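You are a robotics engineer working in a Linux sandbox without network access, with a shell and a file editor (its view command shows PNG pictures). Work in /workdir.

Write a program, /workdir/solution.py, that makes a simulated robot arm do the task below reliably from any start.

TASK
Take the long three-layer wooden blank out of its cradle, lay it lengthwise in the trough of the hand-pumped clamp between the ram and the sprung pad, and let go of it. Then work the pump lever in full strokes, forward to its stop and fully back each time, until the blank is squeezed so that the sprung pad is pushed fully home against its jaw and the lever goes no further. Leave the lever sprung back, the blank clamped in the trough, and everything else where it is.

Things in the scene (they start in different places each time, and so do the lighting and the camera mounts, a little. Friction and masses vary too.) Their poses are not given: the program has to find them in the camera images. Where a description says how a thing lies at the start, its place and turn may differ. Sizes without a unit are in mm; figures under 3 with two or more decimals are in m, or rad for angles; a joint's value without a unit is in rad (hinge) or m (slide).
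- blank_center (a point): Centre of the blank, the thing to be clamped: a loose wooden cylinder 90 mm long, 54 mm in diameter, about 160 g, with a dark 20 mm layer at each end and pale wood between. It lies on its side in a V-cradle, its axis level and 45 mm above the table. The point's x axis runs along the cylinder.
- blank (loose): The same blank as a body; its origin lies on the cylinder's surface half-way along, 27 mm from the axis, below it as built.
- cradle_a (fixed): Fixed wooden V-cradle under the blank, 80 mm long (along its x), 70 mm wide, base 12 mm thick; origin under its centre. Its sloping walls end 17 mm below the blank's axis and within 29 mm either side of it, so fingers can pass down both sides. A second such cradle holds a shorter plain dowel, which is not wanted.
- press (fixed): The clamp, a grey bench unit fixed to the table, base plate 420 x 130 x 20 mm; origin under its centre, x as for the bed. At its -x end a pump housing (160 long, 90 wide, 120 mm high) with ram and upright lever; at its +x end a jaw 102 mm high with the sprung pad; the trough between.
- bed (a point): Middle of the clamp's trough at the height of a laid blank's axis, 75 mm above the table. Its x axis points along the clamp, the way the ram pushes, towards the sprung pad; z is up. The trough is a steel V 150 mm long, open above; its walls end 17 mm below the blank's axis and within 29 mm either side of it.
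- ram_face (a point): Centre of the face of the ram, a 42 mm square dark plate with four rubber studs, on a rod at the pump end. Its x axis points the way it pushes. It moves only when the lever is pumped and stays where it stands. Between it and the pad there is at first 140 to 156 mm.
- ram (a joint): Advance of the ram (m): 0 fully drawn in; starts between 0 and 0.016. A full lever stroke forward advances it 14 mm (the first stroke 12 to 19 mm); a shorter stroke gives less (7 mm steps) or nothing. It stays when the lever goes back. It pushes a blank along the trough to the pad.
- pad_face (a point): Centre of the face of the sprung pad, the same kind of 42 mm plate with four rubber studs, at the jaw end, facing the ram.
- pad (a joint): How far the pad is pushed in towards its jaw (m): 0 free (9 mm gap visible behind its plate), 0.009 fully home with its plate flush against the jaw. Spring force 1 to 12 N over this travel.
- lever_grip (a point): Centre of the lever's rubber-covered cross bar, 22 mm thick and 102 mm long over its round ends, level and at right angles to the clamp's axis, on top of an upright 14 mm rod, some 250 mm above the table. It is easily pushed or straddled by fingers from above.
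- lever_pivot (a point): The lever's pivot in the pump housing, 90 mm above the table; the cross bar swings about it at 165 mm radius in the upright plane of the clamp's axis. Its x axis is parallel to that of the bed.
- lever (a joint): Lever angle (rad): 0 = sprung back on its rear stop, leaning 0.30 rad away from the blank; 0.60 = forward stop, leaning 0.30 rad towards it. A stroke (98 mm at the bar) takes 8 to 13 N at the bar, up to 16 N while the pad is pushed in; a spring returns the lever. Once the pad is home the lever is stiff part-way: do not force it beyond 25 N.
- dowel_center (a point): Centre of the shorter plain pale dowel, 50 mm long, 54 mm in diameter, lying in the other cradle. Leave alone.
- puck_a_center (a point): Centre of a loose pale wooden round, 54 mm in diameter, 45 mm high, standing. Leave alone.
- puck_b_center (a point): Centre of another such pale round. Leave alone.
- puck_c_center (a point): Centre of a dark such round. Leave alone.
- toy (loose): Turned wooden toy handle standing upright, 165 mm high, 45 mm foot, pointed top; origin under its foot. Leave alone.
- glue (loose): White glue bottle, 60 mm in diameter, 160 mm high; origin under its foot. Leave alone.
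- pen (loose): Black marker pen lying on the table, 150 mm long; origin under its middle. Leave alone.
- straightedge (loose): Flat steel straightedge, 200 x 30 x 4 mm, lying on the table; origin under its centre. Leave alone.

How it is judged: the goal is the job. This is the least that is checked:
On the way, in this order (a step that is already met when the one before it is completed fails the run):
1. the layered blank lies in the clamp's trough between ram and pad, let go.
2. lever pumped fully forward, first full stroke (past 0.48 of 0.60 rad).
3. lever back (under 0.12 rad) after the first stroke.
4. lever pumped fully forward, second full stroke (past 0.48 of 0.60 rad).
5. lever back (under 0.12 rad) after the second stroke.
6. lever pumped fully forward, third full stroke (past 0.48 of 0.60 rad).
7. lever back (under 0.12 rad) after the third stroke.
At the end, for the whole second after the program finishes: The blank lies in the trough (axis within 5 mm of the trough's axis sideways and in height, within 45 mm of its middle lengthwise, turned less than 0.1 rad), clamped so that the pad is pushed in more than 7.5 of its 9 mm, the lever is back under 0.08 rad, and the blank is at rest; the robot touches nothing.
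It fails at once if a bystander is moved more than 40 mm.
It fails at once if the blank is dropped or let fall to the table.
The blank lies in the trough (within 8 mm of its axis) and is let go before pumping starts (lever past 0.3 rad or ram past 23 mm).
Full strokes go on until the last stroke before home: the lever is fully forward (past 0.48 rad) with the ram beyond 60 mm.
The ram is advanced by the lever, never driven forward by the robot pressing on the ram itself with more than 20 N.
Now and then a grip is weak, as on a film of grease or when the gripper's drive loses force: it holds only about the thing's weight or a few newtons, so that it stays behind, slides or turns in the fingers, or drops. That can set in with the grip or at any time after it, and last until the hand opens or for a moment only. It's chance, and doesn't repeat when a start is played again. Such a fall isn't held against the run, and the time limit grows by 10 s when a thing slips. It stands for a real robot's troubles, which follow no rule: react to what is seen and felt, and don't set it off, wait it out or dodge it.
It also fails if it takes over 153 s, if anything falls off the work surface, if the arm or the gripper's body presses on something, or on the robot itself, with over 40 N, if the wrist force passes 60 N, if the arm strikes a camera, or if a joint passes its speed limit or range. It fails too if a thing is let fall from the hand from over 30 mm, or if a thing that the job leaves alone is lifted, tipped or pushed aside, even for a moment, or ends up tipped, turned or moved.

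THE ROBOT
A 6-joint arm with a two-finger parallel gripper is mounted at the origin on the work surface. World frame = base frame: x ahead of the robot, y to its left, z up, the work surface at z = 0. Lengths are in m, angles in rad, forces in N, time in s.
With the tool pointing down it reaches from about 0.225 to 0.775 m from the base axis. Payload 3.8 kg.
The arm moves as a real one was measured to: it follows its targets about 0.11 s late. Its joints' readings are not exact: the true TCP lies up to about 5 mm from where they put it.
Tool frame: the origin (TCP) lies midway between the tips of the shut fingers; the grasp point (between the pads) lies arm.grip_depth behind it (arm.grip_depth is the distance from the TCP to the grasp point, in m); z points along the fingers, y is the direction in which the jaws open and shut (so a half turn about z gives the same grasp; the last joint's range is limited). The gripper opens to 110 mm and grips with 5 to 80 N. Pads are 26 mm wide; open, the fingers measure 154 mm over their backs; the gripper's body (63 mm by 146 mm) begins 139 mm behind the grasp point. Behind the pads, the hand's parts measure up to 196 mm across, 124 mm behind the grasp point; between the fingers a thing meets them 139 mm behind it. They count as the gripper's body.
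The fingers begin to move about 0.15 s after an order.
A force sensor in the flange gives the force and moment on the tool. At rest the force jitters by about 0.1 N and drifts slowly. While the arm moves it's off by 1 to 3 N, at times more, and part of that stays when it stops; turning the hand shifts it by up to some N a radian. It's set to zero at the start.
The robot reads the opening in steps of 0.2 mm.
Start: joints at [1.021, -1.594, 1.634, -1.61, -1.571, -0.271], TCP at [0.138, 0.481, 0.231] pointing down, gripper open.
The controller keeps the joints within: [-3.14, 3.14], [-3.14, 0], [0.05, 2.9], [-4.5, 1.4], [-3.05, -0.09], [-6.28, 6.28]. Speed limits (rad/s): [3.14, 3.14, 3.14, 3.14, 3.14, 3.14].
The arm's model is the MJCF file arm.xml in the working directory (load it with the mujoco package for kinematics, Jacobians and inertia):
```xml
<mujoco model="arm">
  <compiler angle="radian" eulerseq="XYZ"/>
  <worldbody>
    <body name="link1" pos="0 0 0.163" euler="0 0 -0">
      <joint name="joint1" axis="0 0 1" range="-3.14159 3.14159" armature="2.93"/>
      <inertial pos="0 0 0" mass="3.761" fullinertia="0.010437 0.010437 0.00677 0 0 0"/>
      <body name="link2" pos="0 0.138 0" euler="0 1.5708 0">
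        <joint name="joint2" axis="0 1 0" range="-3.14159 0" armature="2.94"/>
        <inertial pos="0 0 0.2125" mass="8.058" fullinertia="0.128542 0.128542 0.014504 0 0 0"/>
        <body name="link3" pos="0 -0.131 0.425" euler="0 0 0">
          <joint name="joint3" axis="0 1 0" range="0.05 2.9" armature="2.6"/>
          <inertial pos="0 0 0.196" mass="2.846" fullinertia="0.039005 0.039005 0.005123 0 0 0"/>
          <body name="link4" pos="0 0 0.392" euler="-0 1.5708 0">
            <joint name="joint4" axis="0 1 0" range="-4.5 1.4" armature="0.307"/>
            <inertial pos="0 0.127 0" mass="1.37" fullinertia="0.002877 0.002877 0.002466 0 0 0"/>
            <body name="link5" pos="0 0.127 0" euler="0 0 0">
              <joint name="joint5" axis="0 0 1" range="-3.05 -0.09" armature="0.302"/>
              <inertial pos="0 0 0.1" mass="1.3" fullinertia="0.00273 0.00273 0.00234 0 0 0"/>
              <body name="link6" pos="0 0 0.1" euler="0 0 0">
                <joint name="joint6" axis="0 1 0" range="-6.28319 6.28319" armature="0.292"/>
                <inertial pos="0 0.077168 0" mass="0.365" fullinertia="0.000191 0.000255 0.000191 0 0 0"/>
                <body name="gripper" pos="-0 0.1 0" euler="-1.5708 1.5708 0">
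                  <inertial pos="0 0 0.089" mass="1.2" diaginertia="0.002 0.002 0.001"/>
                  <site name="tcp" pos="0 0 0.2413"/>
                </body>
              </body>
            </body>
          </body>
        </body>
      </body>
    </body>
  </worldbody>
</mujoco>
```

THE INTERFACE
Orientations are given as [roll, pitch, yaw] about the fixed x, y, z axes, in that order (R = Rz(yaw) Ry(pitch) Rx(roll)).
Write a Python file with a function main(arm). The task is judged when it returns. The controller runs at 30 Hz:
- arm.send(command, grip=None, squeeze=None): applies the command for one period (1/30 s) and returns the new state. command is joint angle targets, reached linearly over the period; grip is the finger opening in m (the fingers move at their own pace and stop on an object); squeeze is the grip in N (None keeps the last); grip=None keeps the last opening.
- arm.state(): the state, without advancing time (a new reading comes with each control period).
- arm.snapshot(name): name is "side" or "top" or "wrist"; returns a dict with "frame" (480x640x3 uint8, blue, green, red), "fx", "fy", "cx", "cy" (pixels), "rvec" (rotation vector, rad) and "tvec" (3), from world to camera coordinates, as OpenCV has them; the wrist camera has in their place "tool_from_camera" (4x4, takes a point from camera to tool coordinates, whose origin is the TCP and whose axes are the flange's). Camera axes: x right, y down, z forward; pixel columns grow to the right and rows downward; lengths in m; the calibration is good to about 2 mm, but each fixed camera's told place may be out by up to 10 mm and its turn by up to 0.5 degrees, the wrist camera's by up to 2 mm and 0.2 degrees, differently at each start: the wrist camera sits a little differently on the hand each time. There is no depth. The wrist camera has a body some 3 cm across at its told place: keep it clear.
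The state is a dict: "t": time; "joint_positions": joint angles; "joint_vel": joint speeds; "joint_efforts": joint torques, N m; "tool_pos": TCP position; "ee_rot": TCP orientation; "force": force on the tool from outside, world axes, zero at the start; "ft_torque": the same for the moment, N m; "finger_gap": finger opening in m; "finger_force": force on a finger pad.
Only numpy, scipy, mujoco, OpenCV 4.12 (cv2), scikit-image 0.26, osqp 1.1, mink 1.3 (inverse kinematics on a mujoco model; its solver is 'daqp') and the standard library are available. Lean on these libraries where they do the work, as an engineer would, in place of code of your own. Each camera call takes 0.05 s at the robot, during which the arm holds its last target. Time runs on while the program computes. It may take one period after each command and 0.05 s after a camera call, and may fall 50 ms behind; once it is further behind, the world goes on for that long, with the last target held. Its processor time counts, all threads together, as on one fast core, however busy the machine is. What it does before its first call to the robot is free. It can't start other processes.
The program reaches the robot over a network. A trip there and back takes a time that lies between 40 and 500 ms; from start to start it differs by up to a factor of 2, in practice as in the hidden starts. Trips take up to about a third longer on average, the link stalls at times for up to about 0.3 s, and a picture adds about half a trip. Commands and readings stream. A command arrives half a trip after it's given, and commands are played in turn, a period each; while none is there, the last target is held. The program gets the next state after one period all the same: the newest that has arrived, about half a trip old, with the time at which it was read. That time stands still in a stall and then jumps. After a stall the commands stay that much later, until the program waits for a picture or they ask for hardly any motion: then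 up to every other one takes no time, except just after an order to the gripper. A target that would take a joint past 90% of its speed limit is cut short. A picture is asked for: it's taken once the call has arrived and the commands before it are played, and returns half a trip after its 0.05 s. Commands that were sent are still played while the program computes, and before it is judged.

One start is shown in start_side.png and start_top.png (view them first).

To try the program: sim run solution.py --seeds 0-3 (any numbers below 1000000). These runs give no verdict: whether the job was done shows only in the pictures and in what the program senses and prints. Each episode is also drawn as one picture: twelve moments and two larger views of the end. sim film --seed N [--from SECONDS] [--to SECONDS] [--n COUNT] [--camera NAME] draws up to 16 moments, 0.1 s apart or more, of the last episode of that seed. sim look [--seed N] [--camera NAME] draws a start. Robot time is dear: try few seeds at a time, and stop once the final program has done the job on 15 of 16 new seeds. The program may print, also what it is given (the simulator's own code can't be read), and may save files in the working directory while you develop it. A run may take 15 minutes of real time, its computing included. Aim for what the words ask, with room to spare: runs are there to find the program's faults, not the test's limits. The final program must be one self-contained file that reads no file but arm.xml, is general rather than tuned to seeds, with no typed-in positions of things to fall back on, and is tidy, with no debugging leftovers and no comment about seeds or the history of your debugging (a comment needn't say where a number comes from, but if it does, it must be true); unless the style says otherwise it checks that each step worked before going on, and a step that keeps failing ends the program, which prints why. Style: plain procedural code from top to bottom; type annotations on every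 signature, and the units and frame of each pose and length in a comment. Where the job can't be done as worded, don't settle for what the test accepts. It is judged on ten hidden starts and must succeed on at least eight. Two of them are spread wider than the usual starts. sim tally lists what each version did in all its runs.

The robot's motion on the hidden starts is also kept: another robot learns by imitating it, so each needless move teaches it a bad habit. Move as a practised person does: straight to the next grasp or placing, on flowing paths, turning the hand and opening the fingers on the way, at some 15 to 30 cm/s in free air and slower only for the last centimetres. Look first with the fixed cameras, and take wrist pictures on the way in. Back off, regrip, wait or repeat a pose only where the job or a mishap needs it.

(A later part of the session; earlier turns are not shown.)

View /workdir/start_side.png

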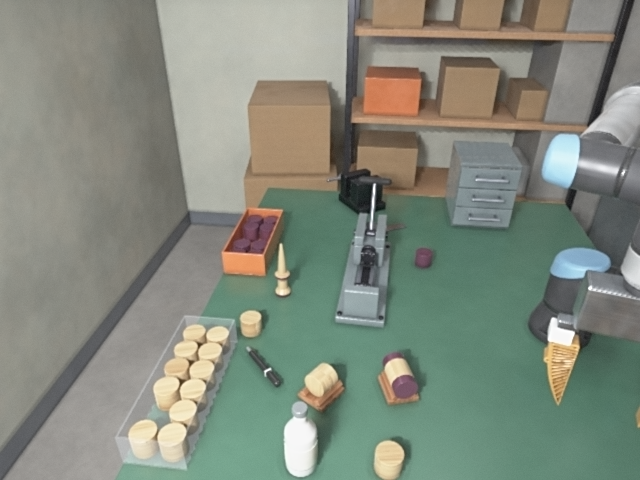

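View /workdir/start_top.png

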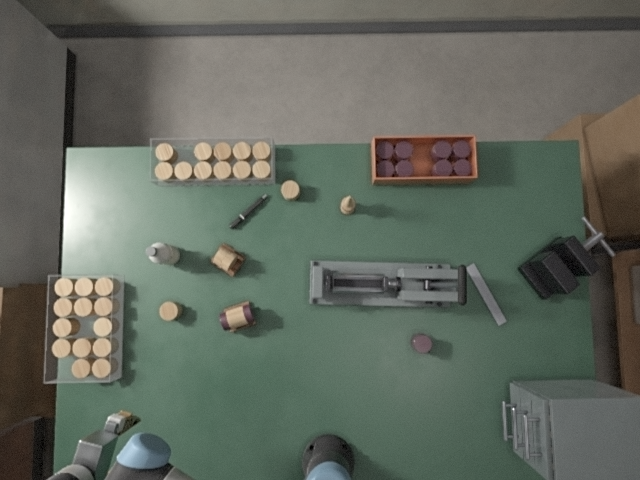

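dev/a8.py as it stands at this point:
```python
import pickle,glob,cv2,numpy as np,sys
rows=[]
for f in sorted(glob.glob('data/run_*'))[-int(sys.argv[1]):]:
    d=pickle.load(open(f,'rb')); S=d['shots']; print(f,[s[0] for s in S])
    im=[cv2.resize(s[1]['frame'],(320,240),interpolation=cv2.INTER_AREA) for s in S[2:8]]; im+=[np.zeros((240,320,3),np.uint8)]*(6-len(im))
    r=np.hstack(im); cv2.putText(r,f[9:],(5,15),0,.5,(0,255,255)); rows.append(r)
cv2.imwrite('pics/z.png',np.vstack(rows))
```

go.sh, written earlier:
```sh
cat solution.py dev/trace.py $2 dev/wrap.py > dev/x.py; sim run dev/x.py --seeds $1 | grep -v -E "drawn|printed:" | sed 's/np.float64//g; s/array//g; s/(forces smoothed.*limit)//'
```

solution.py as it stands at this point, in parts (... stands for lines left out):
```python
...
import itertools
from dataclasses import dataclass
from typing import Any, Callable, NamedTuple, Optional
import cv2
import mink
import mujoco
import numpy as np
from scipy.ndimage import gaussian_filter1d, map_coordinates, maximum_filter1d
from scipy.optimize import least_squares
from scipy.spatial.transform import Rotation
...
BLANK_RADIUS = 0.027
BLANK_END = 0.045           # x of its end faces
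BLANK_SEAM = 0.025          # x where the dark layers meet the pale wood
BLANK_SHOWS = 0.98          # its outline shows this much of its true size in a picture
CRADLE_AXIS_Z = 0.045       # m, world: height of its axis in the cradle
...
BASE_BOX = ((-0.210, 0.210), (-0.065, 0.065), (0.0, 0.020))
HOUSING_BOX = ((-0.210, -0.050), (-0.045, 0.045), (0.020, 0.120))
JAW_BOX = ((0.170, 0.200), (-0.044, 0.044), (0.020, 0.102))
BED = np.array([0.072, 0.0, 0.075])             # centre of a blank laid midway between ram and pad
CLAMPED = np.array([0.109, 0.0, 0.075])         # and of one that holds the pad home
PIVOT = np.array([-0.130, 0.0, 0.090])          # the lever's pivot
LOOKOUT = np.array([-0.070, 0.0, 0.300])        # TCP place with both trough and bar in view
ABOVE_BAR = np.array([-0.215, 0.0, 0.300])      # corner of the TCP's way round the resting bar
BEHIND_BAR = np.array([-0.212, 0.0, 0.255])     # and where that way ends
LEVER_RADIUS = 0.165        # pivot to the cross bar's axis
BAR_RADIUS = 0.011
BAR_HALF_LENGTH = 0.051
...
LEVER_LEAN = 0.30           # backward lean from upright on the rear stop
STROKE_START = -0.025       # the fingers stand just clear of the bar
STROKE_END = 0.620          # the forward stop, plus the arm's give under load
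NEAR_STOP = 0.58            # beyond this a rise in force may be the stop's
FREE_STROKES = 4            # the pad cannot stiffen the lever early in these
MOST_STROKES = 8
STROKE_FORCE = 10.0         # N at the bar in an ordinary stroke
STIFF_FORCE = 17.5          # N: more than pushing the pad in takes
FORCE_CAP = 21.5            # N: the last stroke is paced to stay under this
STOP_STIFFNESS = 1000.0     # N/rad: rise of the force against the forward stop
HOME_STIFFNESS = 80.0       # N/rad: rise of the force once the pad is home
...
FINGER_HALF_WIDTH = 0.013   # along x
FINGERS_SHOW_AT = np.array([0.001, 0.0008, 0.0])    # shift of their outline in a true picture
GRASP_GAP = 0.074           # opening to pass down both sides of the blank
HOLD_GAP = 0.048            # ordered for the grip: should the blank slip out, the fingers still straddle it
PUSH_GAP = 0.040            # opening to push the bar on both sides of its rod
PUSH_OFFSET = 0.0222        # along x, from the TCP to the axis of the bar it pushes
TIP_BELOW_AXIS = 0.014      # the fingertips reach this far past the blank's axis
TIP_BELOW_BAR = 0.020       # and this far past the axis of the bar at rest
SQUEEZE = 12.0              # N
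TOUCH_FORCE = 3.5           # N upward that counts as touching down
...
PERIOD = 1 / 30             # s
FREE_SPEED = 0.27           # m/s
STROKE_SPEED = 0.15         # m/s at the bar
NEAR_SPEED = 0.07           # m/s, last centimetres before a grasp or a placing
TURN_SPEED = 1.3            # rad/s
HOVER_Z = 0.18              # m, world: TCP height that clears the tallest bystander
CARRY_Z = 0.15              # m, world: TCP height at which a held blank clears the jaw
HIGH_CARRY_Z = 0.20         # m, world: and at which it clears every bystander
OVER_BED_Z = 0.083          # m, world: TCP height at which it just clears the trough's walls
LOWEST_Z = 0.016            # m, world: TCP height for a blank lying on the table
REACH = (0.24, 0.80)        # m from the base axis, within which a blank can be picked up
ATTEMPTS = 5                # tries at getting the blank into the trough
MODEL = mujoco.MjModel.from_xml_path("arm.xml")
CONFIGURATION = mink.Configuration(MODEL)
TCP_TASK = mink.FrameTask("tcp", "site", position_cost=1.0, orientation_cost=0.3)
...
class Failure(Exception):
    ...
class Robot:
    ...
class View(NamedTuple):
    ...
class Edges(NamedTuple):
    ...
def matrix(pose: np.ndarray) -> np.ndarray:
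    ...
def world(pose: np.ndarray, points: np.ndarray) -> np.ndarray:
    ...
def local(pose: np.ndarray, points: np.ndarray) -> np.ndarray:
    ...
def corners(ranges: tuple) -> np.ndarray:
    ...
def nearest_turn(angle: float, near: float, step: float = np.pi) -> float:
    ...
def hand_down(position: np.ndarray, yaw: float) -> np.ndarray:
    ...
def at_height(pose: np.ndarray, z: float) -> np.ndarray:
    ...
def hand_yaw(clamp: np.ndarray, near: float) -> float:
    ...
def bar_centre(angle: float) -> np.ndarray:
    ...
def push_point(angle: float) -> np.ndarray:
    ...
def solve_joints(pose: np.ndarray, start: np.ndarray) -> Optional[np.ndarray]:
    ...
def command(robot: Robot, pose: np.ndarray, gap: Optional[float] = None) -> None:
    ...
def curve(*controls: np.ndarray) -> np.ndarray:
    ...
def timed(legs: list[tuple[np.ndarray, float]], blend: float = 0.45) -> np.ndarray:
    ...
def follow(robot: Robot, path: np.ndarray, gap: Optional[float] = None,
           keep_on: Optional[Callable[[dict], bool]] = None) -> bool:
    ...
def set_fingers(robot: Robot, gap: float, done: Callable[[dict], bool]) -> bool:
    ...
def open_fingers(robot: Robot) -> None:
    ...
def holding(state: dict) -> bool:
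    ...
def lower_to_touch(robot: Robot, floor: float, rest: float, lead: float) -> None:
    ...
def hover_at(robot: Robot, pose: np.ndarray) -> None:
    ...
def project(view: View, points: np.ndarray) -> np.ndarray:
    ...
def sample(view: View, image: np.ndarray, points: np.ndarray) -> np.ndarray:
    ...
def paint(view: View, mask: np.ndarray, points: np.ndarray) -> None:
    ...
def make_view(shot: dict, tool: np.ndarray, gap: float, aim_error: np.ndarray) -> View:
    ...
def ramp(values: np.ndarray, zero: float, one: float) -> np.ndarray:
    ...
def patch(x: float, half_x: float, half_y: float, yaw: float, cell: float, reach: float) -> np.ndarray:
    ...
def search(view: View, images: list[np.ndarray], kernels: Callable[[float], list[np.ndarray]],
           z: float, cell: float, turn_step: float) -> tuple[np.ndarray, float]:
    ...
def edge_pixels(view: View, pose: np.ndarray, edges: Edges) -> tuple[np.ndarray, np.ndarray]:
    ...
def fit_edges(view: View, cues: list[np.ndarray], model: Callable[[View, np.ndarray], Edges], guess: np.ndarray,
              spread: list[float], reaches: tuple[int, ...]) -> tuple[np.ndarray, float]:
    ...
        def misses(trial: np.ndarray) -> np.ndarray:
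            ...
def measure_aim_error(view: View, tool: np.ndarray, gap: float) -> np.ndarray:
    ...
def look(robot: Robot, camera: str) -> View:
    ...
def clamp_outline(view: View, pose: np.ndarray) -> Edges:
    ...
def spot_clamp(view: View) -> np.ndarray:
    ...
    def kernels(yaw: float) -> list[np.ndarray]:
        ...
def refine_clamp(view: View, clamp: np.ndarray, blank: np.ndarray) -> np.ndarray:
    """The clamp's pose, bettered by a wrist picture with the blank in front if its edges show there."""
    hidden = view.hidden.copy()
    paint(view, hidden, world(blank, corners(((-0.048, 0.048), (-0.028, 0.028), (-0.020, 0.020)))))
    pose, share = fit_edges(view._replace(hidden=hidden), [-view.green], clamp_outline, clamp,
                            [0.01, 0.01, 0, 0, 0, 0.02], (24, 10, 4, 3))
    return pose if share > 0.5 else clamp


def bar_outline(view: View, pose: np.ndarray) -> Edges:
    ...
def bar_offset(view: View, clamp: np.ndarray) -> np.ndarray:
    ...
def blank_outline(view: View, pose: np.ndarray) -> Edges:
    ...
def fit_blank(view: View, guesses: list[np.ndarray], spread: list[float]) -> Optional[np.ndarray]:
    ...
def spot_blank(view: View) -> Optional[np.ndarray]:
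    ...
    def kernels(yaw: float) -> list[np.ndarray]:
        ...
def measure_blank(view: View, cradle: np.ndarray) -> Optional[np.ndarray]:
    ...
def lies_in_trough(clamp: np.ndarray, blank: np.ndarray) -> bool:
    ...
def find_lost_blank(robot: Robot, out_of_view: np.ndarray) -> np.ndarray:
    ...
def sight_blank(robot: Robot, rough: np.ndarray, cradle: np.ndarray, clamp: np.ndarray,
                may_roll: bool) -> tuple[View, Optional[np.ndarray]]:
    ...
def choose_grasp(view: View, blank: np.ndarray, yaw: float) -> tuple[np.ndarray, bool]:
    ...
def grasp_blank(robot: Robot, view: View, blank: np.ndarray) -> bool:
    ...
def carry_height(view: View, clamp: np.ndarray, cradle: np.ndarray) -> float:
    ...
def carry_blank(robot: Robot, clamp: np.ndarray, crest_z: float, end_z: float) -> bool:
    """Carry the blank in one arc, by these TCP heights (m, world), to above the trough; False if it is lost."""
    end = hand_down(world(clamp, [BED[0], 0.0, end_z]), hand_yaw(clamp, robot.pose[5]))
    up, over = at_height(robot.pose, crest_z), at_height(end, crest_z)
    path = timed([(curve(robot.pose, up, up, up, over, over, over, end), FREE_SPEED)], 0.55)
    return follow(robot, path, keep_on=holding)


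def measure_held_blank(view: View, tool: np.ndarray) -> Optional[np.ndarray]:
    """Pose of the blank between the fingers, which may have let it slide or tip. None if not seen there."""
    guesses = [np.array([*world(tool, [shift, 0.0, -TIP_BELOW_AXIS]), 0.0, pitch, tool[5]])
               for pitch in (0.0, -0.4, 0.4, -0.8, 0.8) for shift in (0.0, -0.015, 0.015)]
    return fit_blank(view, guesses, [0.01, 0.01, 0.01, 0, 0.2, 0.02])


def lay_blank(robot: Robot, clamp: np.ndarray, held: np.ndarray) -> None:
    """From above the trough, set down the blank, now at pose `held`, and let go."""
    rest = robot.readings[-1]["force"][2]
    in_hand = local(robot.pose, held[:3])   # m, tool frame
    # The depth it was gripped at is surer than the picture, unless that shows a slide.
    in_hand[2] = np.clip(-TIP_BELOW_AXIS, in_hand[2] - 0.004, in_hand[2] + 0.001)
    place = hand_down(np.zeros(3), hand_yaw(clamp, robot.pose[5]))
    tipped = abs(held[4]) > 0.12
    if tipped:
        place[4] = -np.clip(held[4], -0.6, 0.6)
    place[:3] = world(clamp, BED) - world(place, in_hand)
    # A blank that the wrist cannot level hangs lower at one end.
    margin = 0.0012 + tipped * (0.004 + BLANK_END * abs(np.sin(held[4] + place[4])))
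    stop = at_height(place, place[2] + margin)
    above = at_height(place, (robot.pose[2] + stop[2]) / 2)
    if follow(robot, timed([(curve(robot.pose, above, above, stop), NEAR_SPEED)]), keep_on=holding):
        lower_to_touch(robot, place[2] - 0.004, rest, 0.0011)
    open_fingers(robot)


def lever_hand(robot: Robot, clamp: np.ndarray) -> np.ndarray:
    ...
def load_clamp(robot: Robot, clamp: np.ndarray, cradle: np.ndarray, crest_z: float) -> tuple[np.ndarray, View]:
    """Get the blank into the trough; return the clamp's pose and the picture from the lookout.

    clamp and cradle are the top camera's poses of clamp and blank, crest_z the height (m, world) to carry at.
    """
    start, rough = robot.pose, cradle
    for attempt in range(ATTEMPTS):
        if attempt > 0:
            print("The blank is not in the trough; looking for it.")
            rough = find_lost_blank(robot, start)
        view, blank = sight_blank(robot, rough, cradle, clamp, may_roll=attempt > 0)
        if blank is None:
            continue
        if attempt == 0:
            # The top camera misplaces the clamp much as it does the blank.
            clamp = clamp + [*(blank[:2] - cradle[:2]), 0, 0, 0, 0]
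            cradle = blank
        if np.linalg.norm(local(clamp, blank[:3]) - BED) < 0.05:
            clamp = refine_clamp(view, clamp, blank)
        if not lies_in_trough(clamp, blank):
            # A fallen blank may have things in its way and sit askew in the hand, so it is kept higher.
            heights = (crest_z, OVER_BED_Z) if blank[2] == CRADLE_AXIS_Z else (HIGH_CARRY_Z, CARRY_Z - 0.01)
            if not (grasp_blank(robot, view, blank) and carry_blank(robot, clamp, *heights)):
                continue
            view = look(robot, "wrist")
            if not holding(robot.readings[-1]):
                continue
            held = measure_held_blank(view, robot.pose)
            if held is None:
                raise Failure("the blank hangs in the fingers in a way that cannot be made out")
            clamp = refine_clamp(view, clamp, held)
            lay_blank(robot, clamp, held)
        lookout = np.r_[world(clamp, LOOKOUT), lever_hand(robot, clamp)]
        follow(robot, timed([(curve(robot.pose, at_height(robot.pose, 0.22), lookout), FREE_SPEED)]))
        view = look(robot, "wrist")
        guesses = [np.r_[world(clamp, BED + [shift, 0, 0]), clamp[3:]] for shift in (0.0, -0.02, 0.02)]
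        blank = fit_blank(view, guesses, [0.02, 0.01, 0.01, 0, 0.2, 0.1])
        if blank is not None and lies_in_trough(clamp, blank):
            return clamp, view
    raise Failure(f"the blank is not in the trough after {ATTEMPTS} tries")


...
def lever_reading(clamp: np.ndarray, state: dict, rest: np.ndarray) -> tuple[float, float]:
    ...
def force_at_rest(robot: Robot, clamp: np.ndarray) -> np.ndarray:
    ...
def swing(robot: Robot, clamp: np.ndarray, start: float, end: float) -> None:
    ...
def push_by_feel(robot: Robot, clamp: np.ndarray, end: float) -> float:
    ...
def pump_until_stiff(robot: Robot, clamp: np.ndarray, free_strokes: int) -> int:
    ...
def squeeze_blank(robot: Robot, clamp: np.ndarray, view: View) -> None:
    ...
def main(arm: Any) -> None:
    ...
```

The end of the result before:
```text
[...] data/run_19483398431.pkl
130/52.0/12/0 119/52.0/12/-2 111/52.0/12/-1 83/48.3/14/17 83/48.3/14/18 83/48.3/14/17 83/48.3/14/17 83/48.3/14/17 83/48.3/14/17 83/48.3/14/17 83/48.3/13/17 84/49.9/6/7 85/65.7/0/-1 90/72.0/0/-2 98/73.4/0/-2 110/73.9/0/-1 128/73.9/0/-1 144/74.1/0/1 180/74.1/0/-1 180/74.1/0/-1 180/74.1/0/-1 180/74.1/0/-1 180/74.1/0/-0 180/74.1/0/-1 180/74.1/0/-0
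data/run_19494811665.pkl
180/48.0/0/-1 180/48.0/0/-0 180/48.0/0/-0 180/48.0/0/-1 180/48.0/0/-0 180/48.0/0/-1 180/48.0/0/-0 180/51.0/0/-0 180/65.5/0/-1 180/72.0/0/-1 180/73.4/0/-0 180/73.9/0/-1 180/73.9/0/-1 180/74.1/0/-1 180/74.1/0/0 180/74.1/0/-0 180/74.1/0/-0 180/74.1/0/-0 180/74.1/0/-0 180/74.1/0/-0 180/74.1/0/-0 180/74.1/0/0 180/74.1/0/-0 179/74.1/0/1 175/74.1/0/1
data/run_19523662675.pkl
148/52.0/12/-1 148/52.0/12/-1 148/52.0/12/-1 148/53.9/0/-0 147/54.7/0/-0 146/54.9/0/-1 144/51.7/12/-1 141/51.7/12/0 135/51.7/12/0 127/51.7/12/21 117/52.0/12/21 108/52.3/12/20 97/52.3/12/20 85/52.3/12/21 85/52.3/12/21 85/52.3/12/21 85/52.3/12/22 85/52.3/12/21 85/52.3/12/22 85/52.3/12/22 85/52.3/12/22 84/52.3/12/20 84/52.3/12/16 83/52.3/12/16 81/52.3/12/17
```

```bash
cd /workdir; cat > dev/a11.py <<'E'
import sys; sys.path.insert(0,'.')
from solution import *
import pickle,glob
np.set_printoptions(suppress=True,precision=4,linewidth=170)
ims=[]
for f in sorted(glob.glob('data/run_*')):
    d=pickle.load(open(f,'rb')); S=d['shots']
    v=make_view(S[0][1],np.zeros(6),0,np.zeros(3)); c=spot_clamp(v); b=spot_blank(v)
    def V(i):
        st=S[i][2]; t=np.r_[st['tool_pos'],st['ee_rot']]; return make_view(S[i][1],t,st['finger_gap'],np.zeros(3)),t
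    b2=measure_blank(V(1)[0],b); c[:2]+=b2[:2]-b[:2]
    for i in range(2,len(S)):
        if S[i][0]=='wrist' and S[i][2]['tool_pos'][2]<.09:
            v,t=V(i); paint(v,v.hidden,world(t,corners(((-0.048, 0.048), (-0.028, 0.028), (-0.033, 0.007)))))
            for sz in (0,.004):
                p,s=fit_edges(v,[-v.green],clamp_outline,c,[.01,.01,sz,0,0,.02],(24,10,4,3)); print(f,sz,local(c,p[:3]),p[5]-c[5],s)
            im=cv2.resize(S[i][1]['frame'],None,fx=2,fy=2)
            for a in project(v,world(p,clamp_outline(v,p).point)): cv2.circle(im,tuple(np.round((a+.5)*2-.5).astype(int)),1,(0,0,255),-1)
            ims.append(im[:640,350:850])
cv2.imwrite('pics/z.png',np.hstack(ims))
E
python dev/a11.py
```

View /workdir/pics/z.png

```text
data/run_19481628387.pkl 0 [-0.0042 -0.0009  0.    ] -0.014736293682188428 1.0
data/run_19481628387.pkl 0.004 [-0.0036 -0.001  -0.0021] -0.01361592600565631 1.0
data/run_19483398431.pkl 0 [-0.0064  0.0065  0.    ] -0.007762581191662177 0.7682926829268293
data/run_19483398431.pkl 0.004 [-0.0053  0.006  -0.0041] -0.007395066286610907 1.0
data/run_19494811665.pkl 0 [-0.007   0.0058  0.    ] -0.006315614872205666 0.6329113924050633
data/run_19494811665.pkl 0.004 [-0.0057  0.0054 -0.0046] -0.0073292894919361196 1.0
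data/run_19523662675.pkl 0 [-0.0001  0.0008  0.    ] -0.011797212920336309 0.6483516483516484
data/run_19523662675.pkl 0.004 [ 0.0013  0.0017 -0.0045] -0.012360677997397485 1.0
```

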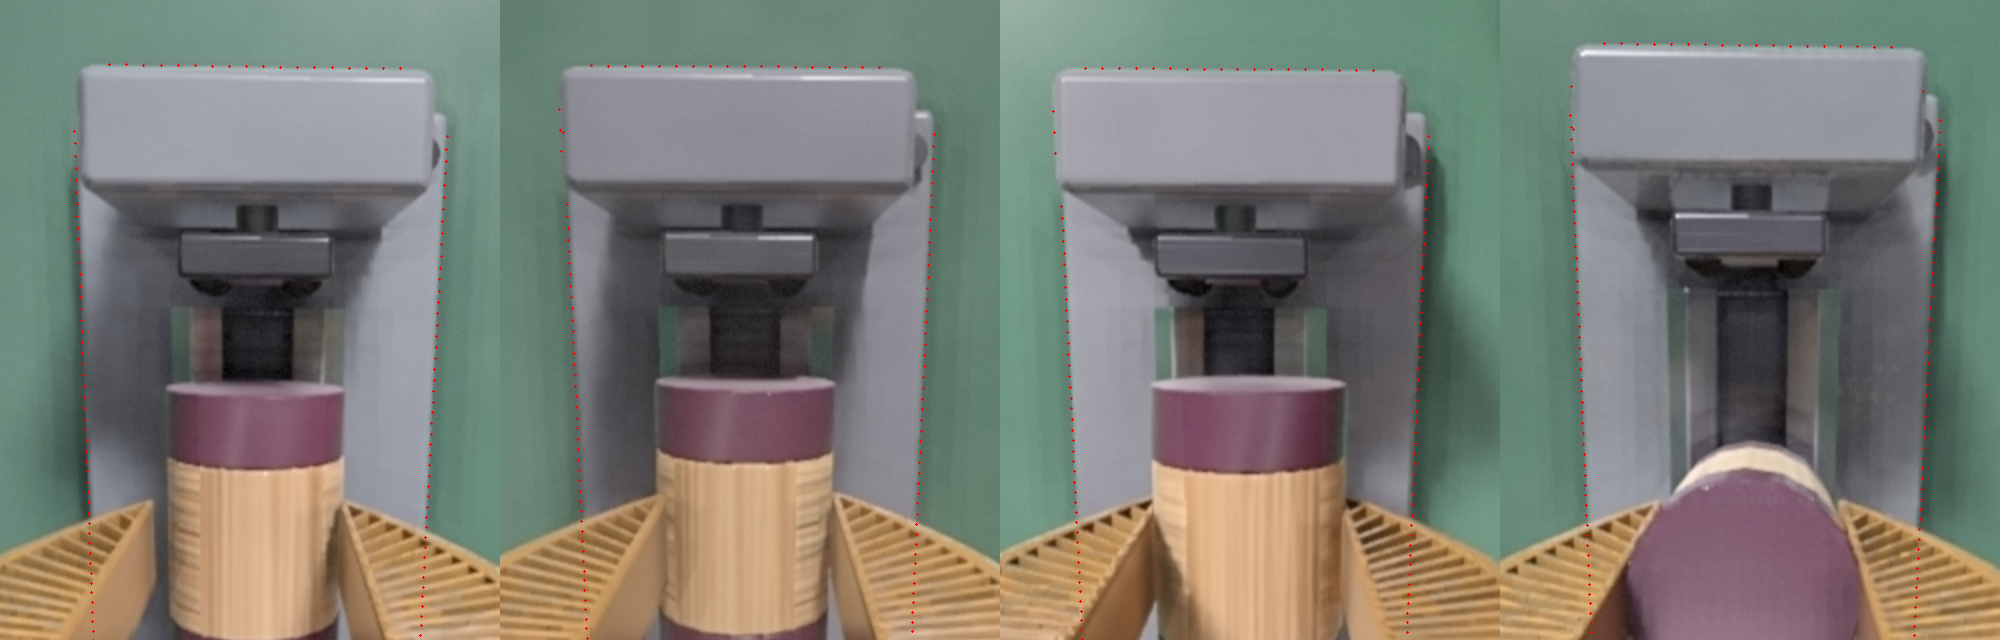

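```bash
cd /workdir; mv data/run_* data/drop2; python - <<'E'
s=open('solution.py').read()
def rep(a,b):
    global s
    assert s.count(a)==1,a
    s=s.replace(a,b)
rep('''[0.01, 0.01, 0, 0, 0, 0.02], (24, 10, 4, 3))
    return pose if share > 0.5 else clamp''','''[0.01, 0.01, 0.004, 0, 0, 0.02], (24, 10, 4, 3))
    return at_height(pose, 0.0) if share > 0.5 else clamp''')
rep('''def measure_held_blank(view: View, tool: np.ndarray) -> Optional[np.ndarray]:
    """Pose of the blank between the fingers, which may have let it slide or tip. None if not seen there."""''','''def measure_held_blank(view: View, tool: np.ndarray) -> np.ndarray:
    """Pose of the blank between the fingers, which may have let it slide or tip; as gripped if that cannot be seen."""''')
rep('''    return fit_blank(view, guesses, [0.01, 0.01, 0.01, 0, 0.2, 0.02])
''','''    held = fit_blank(view, guesses, [0.01, 0.01, 0.01, 0, 0.2, 0.02])
    return held if held is not None and np.linalg.norm(held[:3] - guesses[0][:3]) < 0.035 else guesses[0]
''')
rep('''            if not holding(robot.readings[-1]):
                continue
            held = measure_held_blank(view, robot.pose)
            if held is None:
                raise Failure("the blank hangs in the fingers in a way that cannot be made out")
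''','''            if not holding(robot.readings[-1]) or robot.readings[-1]["force"][2] > 3 * TOUCH_FORCE:
                open_fingers(robot)     # it has slipped out, or so far that it already rests on the clamp
                continue
            held = measure_held_blank(view, robot.pose)
''')
rep('''    place[:3] = world(clamp, BED) - world(place, in_hand)
''','''    place[:3] = world(clamp, BED) - world(place, in_hand)
    place[2] = max(place[2], BED[2] - 0.022)    # the fingertips stay above the trough's walls
''')
open('solution.py','w').write(s)
E
sed -i 's/int(2+75\*/int(2+45*/' dev/drop.py
sh dev/go.sh 50-57 dev/drop.py | grep -v -E "aim_err|lever_hand|search|fit_edges"; python dev/a8.py 8
```

View /workdir/pics/z.png

```text
seed 50: ran (22.56 s, 0.96 s of it while the program computed)
  peaks : {'wrist_N': 14.15, 'joint_speed': 0.41}
      carry_height 0.15
      lies_in_trough (([ 0.2757, -0.116 , -0.03  ]), False)
      choose_grasp (([ 0.5918,  0.2389,  0.031 ,  3.1416,  0.    , -1.4971]), True)
      grasp_blank (True, 0.052003, 12.0014524893827)
    DROP at 37
    The blank is not in the trough; looking for it.
      lies_in_trough (([ 0.012 , -0.139 , -0.0474]), False)
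      choose_grasp (([ 0.6893,  0.0018,  0.016 ,  3.1416,  0.    , -1.7608]), True)
      grasp_blank (True, 0.052325, 9.775420725345612)
      measure_held_blank (([ 0.0089,  0.0006, -0.0053]), (-0.03159526014045967))
      lower_to_touch ('t', 18.3417, 'z', (0.0663), 'floor', (0.0617), 'F', (5.4))
      lies_in_trough (([ 0.0007, -0.0007, -0.0043]), True)
    LOADED OK
    data/run_19594332707.pkl
seed 51: ran (26.82 s, 1.08 s of it while the program computed)
  peaks : {'wrist_N': 5.81, 'joint_speed': 0.43}
      carry_height 0.15
      lies_in_trough (([ 0.3524,  0.3007, -0.03  ]), False)
      choose_grasp (([ 0.353 ,  0.3073,  0.031 ,  3.1416,  0.    , -1.068 ]), True)
      grasp_blank (True, 0.052325, 9.771979451179504)
    DROP at 9
    The blank is not in the trough; looking for it.
      lies_in_trough (([ 0.3484,  0.2973, -0.03  ]), False)
      choose_grasp (([ 0.3557,  0.3028,  0.031 ,  3.1416,  0.    , -1.0761]), True)
      grasp_blank (True, 0.052325, 9.827231935589111)
      measure_held_blank (([ 0.0007,  0.0003, -0.0108]), (-0.034512661969985696))
      lower_to_touch ('t', 22.2, 'z', (0.06), 'floor', (0.057), 'F', (3.8))
      lies_in_trough (([-0.0018, -0.0004,  0.0011]), True)
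    LOADED OK
    data/run_19600486345.pkl
seed 52: ran (23.66 s, 0.89 s of it while the program computed)
  peaks : {'wrist_N': 6.25, 'joint_speed': 0.25}
      carry_height 0.15
      lies_in_trough (([ 0.2433,  0.1043, -0.03  ]), False)
      choose_grasp (([ 0.6061,  0.2407,  0.031 ,  3.1416,  0.    , -2.231 ]), True)
      grasp_blank (True, 0.052003, 12.003210318289348)
    DROP at 20
    The blank is not in the trough; looking for it.
      lies_in_trough (([ 0.2434,  0.1046, -0.03  ]), False)
      choose_grasp (([ 0.6059,  0.2409,  0.031 ,  3.1416,  0.    , -2.2289]), True)
      grasp_blank (True, 0.051842000000000006, 11.997561729513109)
      measure_held_blank (([ 0.0005,  0.    , -0.011 ]), (-0.026914742462648085))
      lower_to_touch ('t', 18.8, 'z', (0.06), 'floor', (0.057), 'F', (3.7))
      lies_in_trough (([-0.0038, -0.0011,  0.0023]), True)
    LOADED OK
    data/run_19602336849.pkl
seed 53: ran (27.74 s, 1.09 s of it while the program computed)
  peaks : {'wrist_N': 18.94, 'joint_speed': 0.27}
      carry_height 0.15
      lies_in_trough (([ 0.382 , -0.1674, -0.03  ]), False)
      choose_grasp (([ 0.5511,  0.329 ,  0.031 ,  3.1416,  0.    , -1.4229]), True)
      grasp_blank (True, 0.054096000000000005, 11.95840448141098)
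    DROP at 7
    The blank is not in the trough; looking for it.
      lies_in_trough (([ 0.3804, -0.166 , -0.03  ]), False)
      choose_grasp (([ 0.5501,  0.3272,  0.031 ,  3.1416,  0.    , -1.422 ]), True)
      grasp_blank (True, 0.052325, 9.968693379778415)
      measure_held_blank (([-0.0003,  0.0007, -0.0117]), (-0.019512835804856243))
      lower_to_touch ('t', 23.1167, 'z', (0.0604), 'floor', (0.057), 'F', (4.1))
      lies_in_trough (([-0.0003, -0.0002, -0.0038]), True)
    LOADED OK
    data/run_19602184535.pkl
seed 54: ran (17.68 s, 1.1 s of it while the program computed)
  peaks : {'wrist_N': 25.36, 'joint_speed': 0.33}
      carry_height 0.15
      lies_in_trough (([ 0.2257,  0.0761, -0.03  ]), False)
      choose_grasp (([ 0.5066,  0.2529,  0.031 ,  3.1416,  0.    , -2.0411]), True)
      grasp_blank (True, 0.052003, 11.977165174903348)
    DROP at 42
    The blank is not in the trough; looking for it.
      lies_in_trough (([ 0.0001,  0.    , -0.0028]), True)
      lies_in_trough (([ 0.0009, -0.0007, -0.0028]), True)
    LOADED OK
    data/run_19616590368.pkl
seed 55: ran (14.57 s, 0.78 s of it while the program computed)
  peaks : {'wrist_N': 3.72, 'joint_speed': 0.36}
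      carry_height 0.15
      lies_in_trough (([ 0.209 ,  0.2244, -0.03  ]), False)
      choose_grasp (([ 0.4688,  0.3585,  0.031 ,  3.1416,  0.    , -1.0407]), True)
      grasp_blank (True, 0.052003, 11.979385141439707)
    DROP at 12
    The blank is not in the trough; looking for it.
    Stopped: the blank lies out of reach, at [0.09 0.04].
    data/run_19617896770.pkl
seed 56: ran (22.29 s, 1.0 s of it while the program computed)
  peaks : {'wrist_N': 6.48, 'joint_speed': 0.26}
      carry_height 0.15
      lies_in_trough (([ 0.3212, -0.0719, -0.03  ]), False)
      choose_grasp (([ 0.5809,  0.1867,  0.031 ,  3.1416,  0.    , -1.7616]), True)
      grasp_blank (True, 0.052003, 11.979222921654582)
    DROP at 9
    The blank is not in the trough; looking for it.
      lies_in_trough (([ 0.3203, -0.0716, -0.03  ]), False)
      choose_grasp (([ 0.5808,  0.1857,  0.031 ,  3.1416,  0.    , -1.7689]), True)
      grasp_blank (True, 0.052003, 11.979473554092692)
      measure_held_blank (([ 0.0009,  0.0002, -0.0111]), (-0.04420714287207341))
      lower_to_touch ('t', 17.95, 'z', (0.0605), 'floor', (0.057), 'F', (3.9))
      lies_in_trough (([-0.0007, -0.0012, -0.0014]), True)
    LOADED OK
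    data/run_19627194156.pkl
seed 57: ran (27.22 s, 1.27 s of it while the program computed)
  peaks : {'wrist_N': 16.39, 'joint_speed': 0.38}
      carry_height 0.15
      lies_in_trough (([ 0.4434,  0.2756, -0.03  ]), False)
      choose_grasp (([ 0.3709,  0.3866,  0.031 ,  3.1416,  0.    , -1.2044]), True)
      grasp_blank (True, 0.052325, 9.810781627893448)
    DROP at 37
    The blank is not in the trough; looking for it.
      lies_in_trough (([ 0.0843,  0.1332, -0.0457]), False)
      choose_grasp (([ 0.4762,  0.0149,  0.016 ,  3.1416,  0.    , -1.7899]), True)
      grasp_blank (True, 0.052325, 9.788048565387726)
      measure_held_blank (([-0.0006,  0.0003, -0.0102]), (-0.047229789620134965))
      lower_to_touch ('t', 23.0, 'z', (0.0616), 'floor', (0.057), 'F', (4.0))
      lies_in_trough (([-0.0007, -0.001 , -0.0002]), True)
    LOADED OK
    data/run_19632663425.pkl
8 run
data/run_19594332707.pkl ['top', 'wrist', 'wrist', 'wrist', 'wrist', 'wrist', 'wrist']
data/run_19600486345.pkl ['top', 'wrist', 'wrist', 'top', 'top', 'wrist', 'wrist', 'wrist']
data/run_19602184535.pkl ['top', 'wrist', 'wrist', 'top', 'top', 'wrist', 'wrist', 'wrist']
data/run_19602336849.pkl ['top', 'wrist', 'wrist', 'wrist', 'wrist', 'wrist']
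data/run_19616590368.pkl ['top', 'wrist', 'wrist', 'wrist', 'wrist', 'wrist', 'wrist']
data/run_19617896770.pkl ['top', 'wrist', 'wrist', 'top', 'top']
data/run_19627194156.pkl ['top', 'wrist', 'wrist', 'top', 'wrist', 'wrist', 'wrist']
data/run_19632663425.pkl ['top', 'wrist', 'wrist', 'top', 'top', 'wrist', 'wrist', 'wrist', 'wrist']
```

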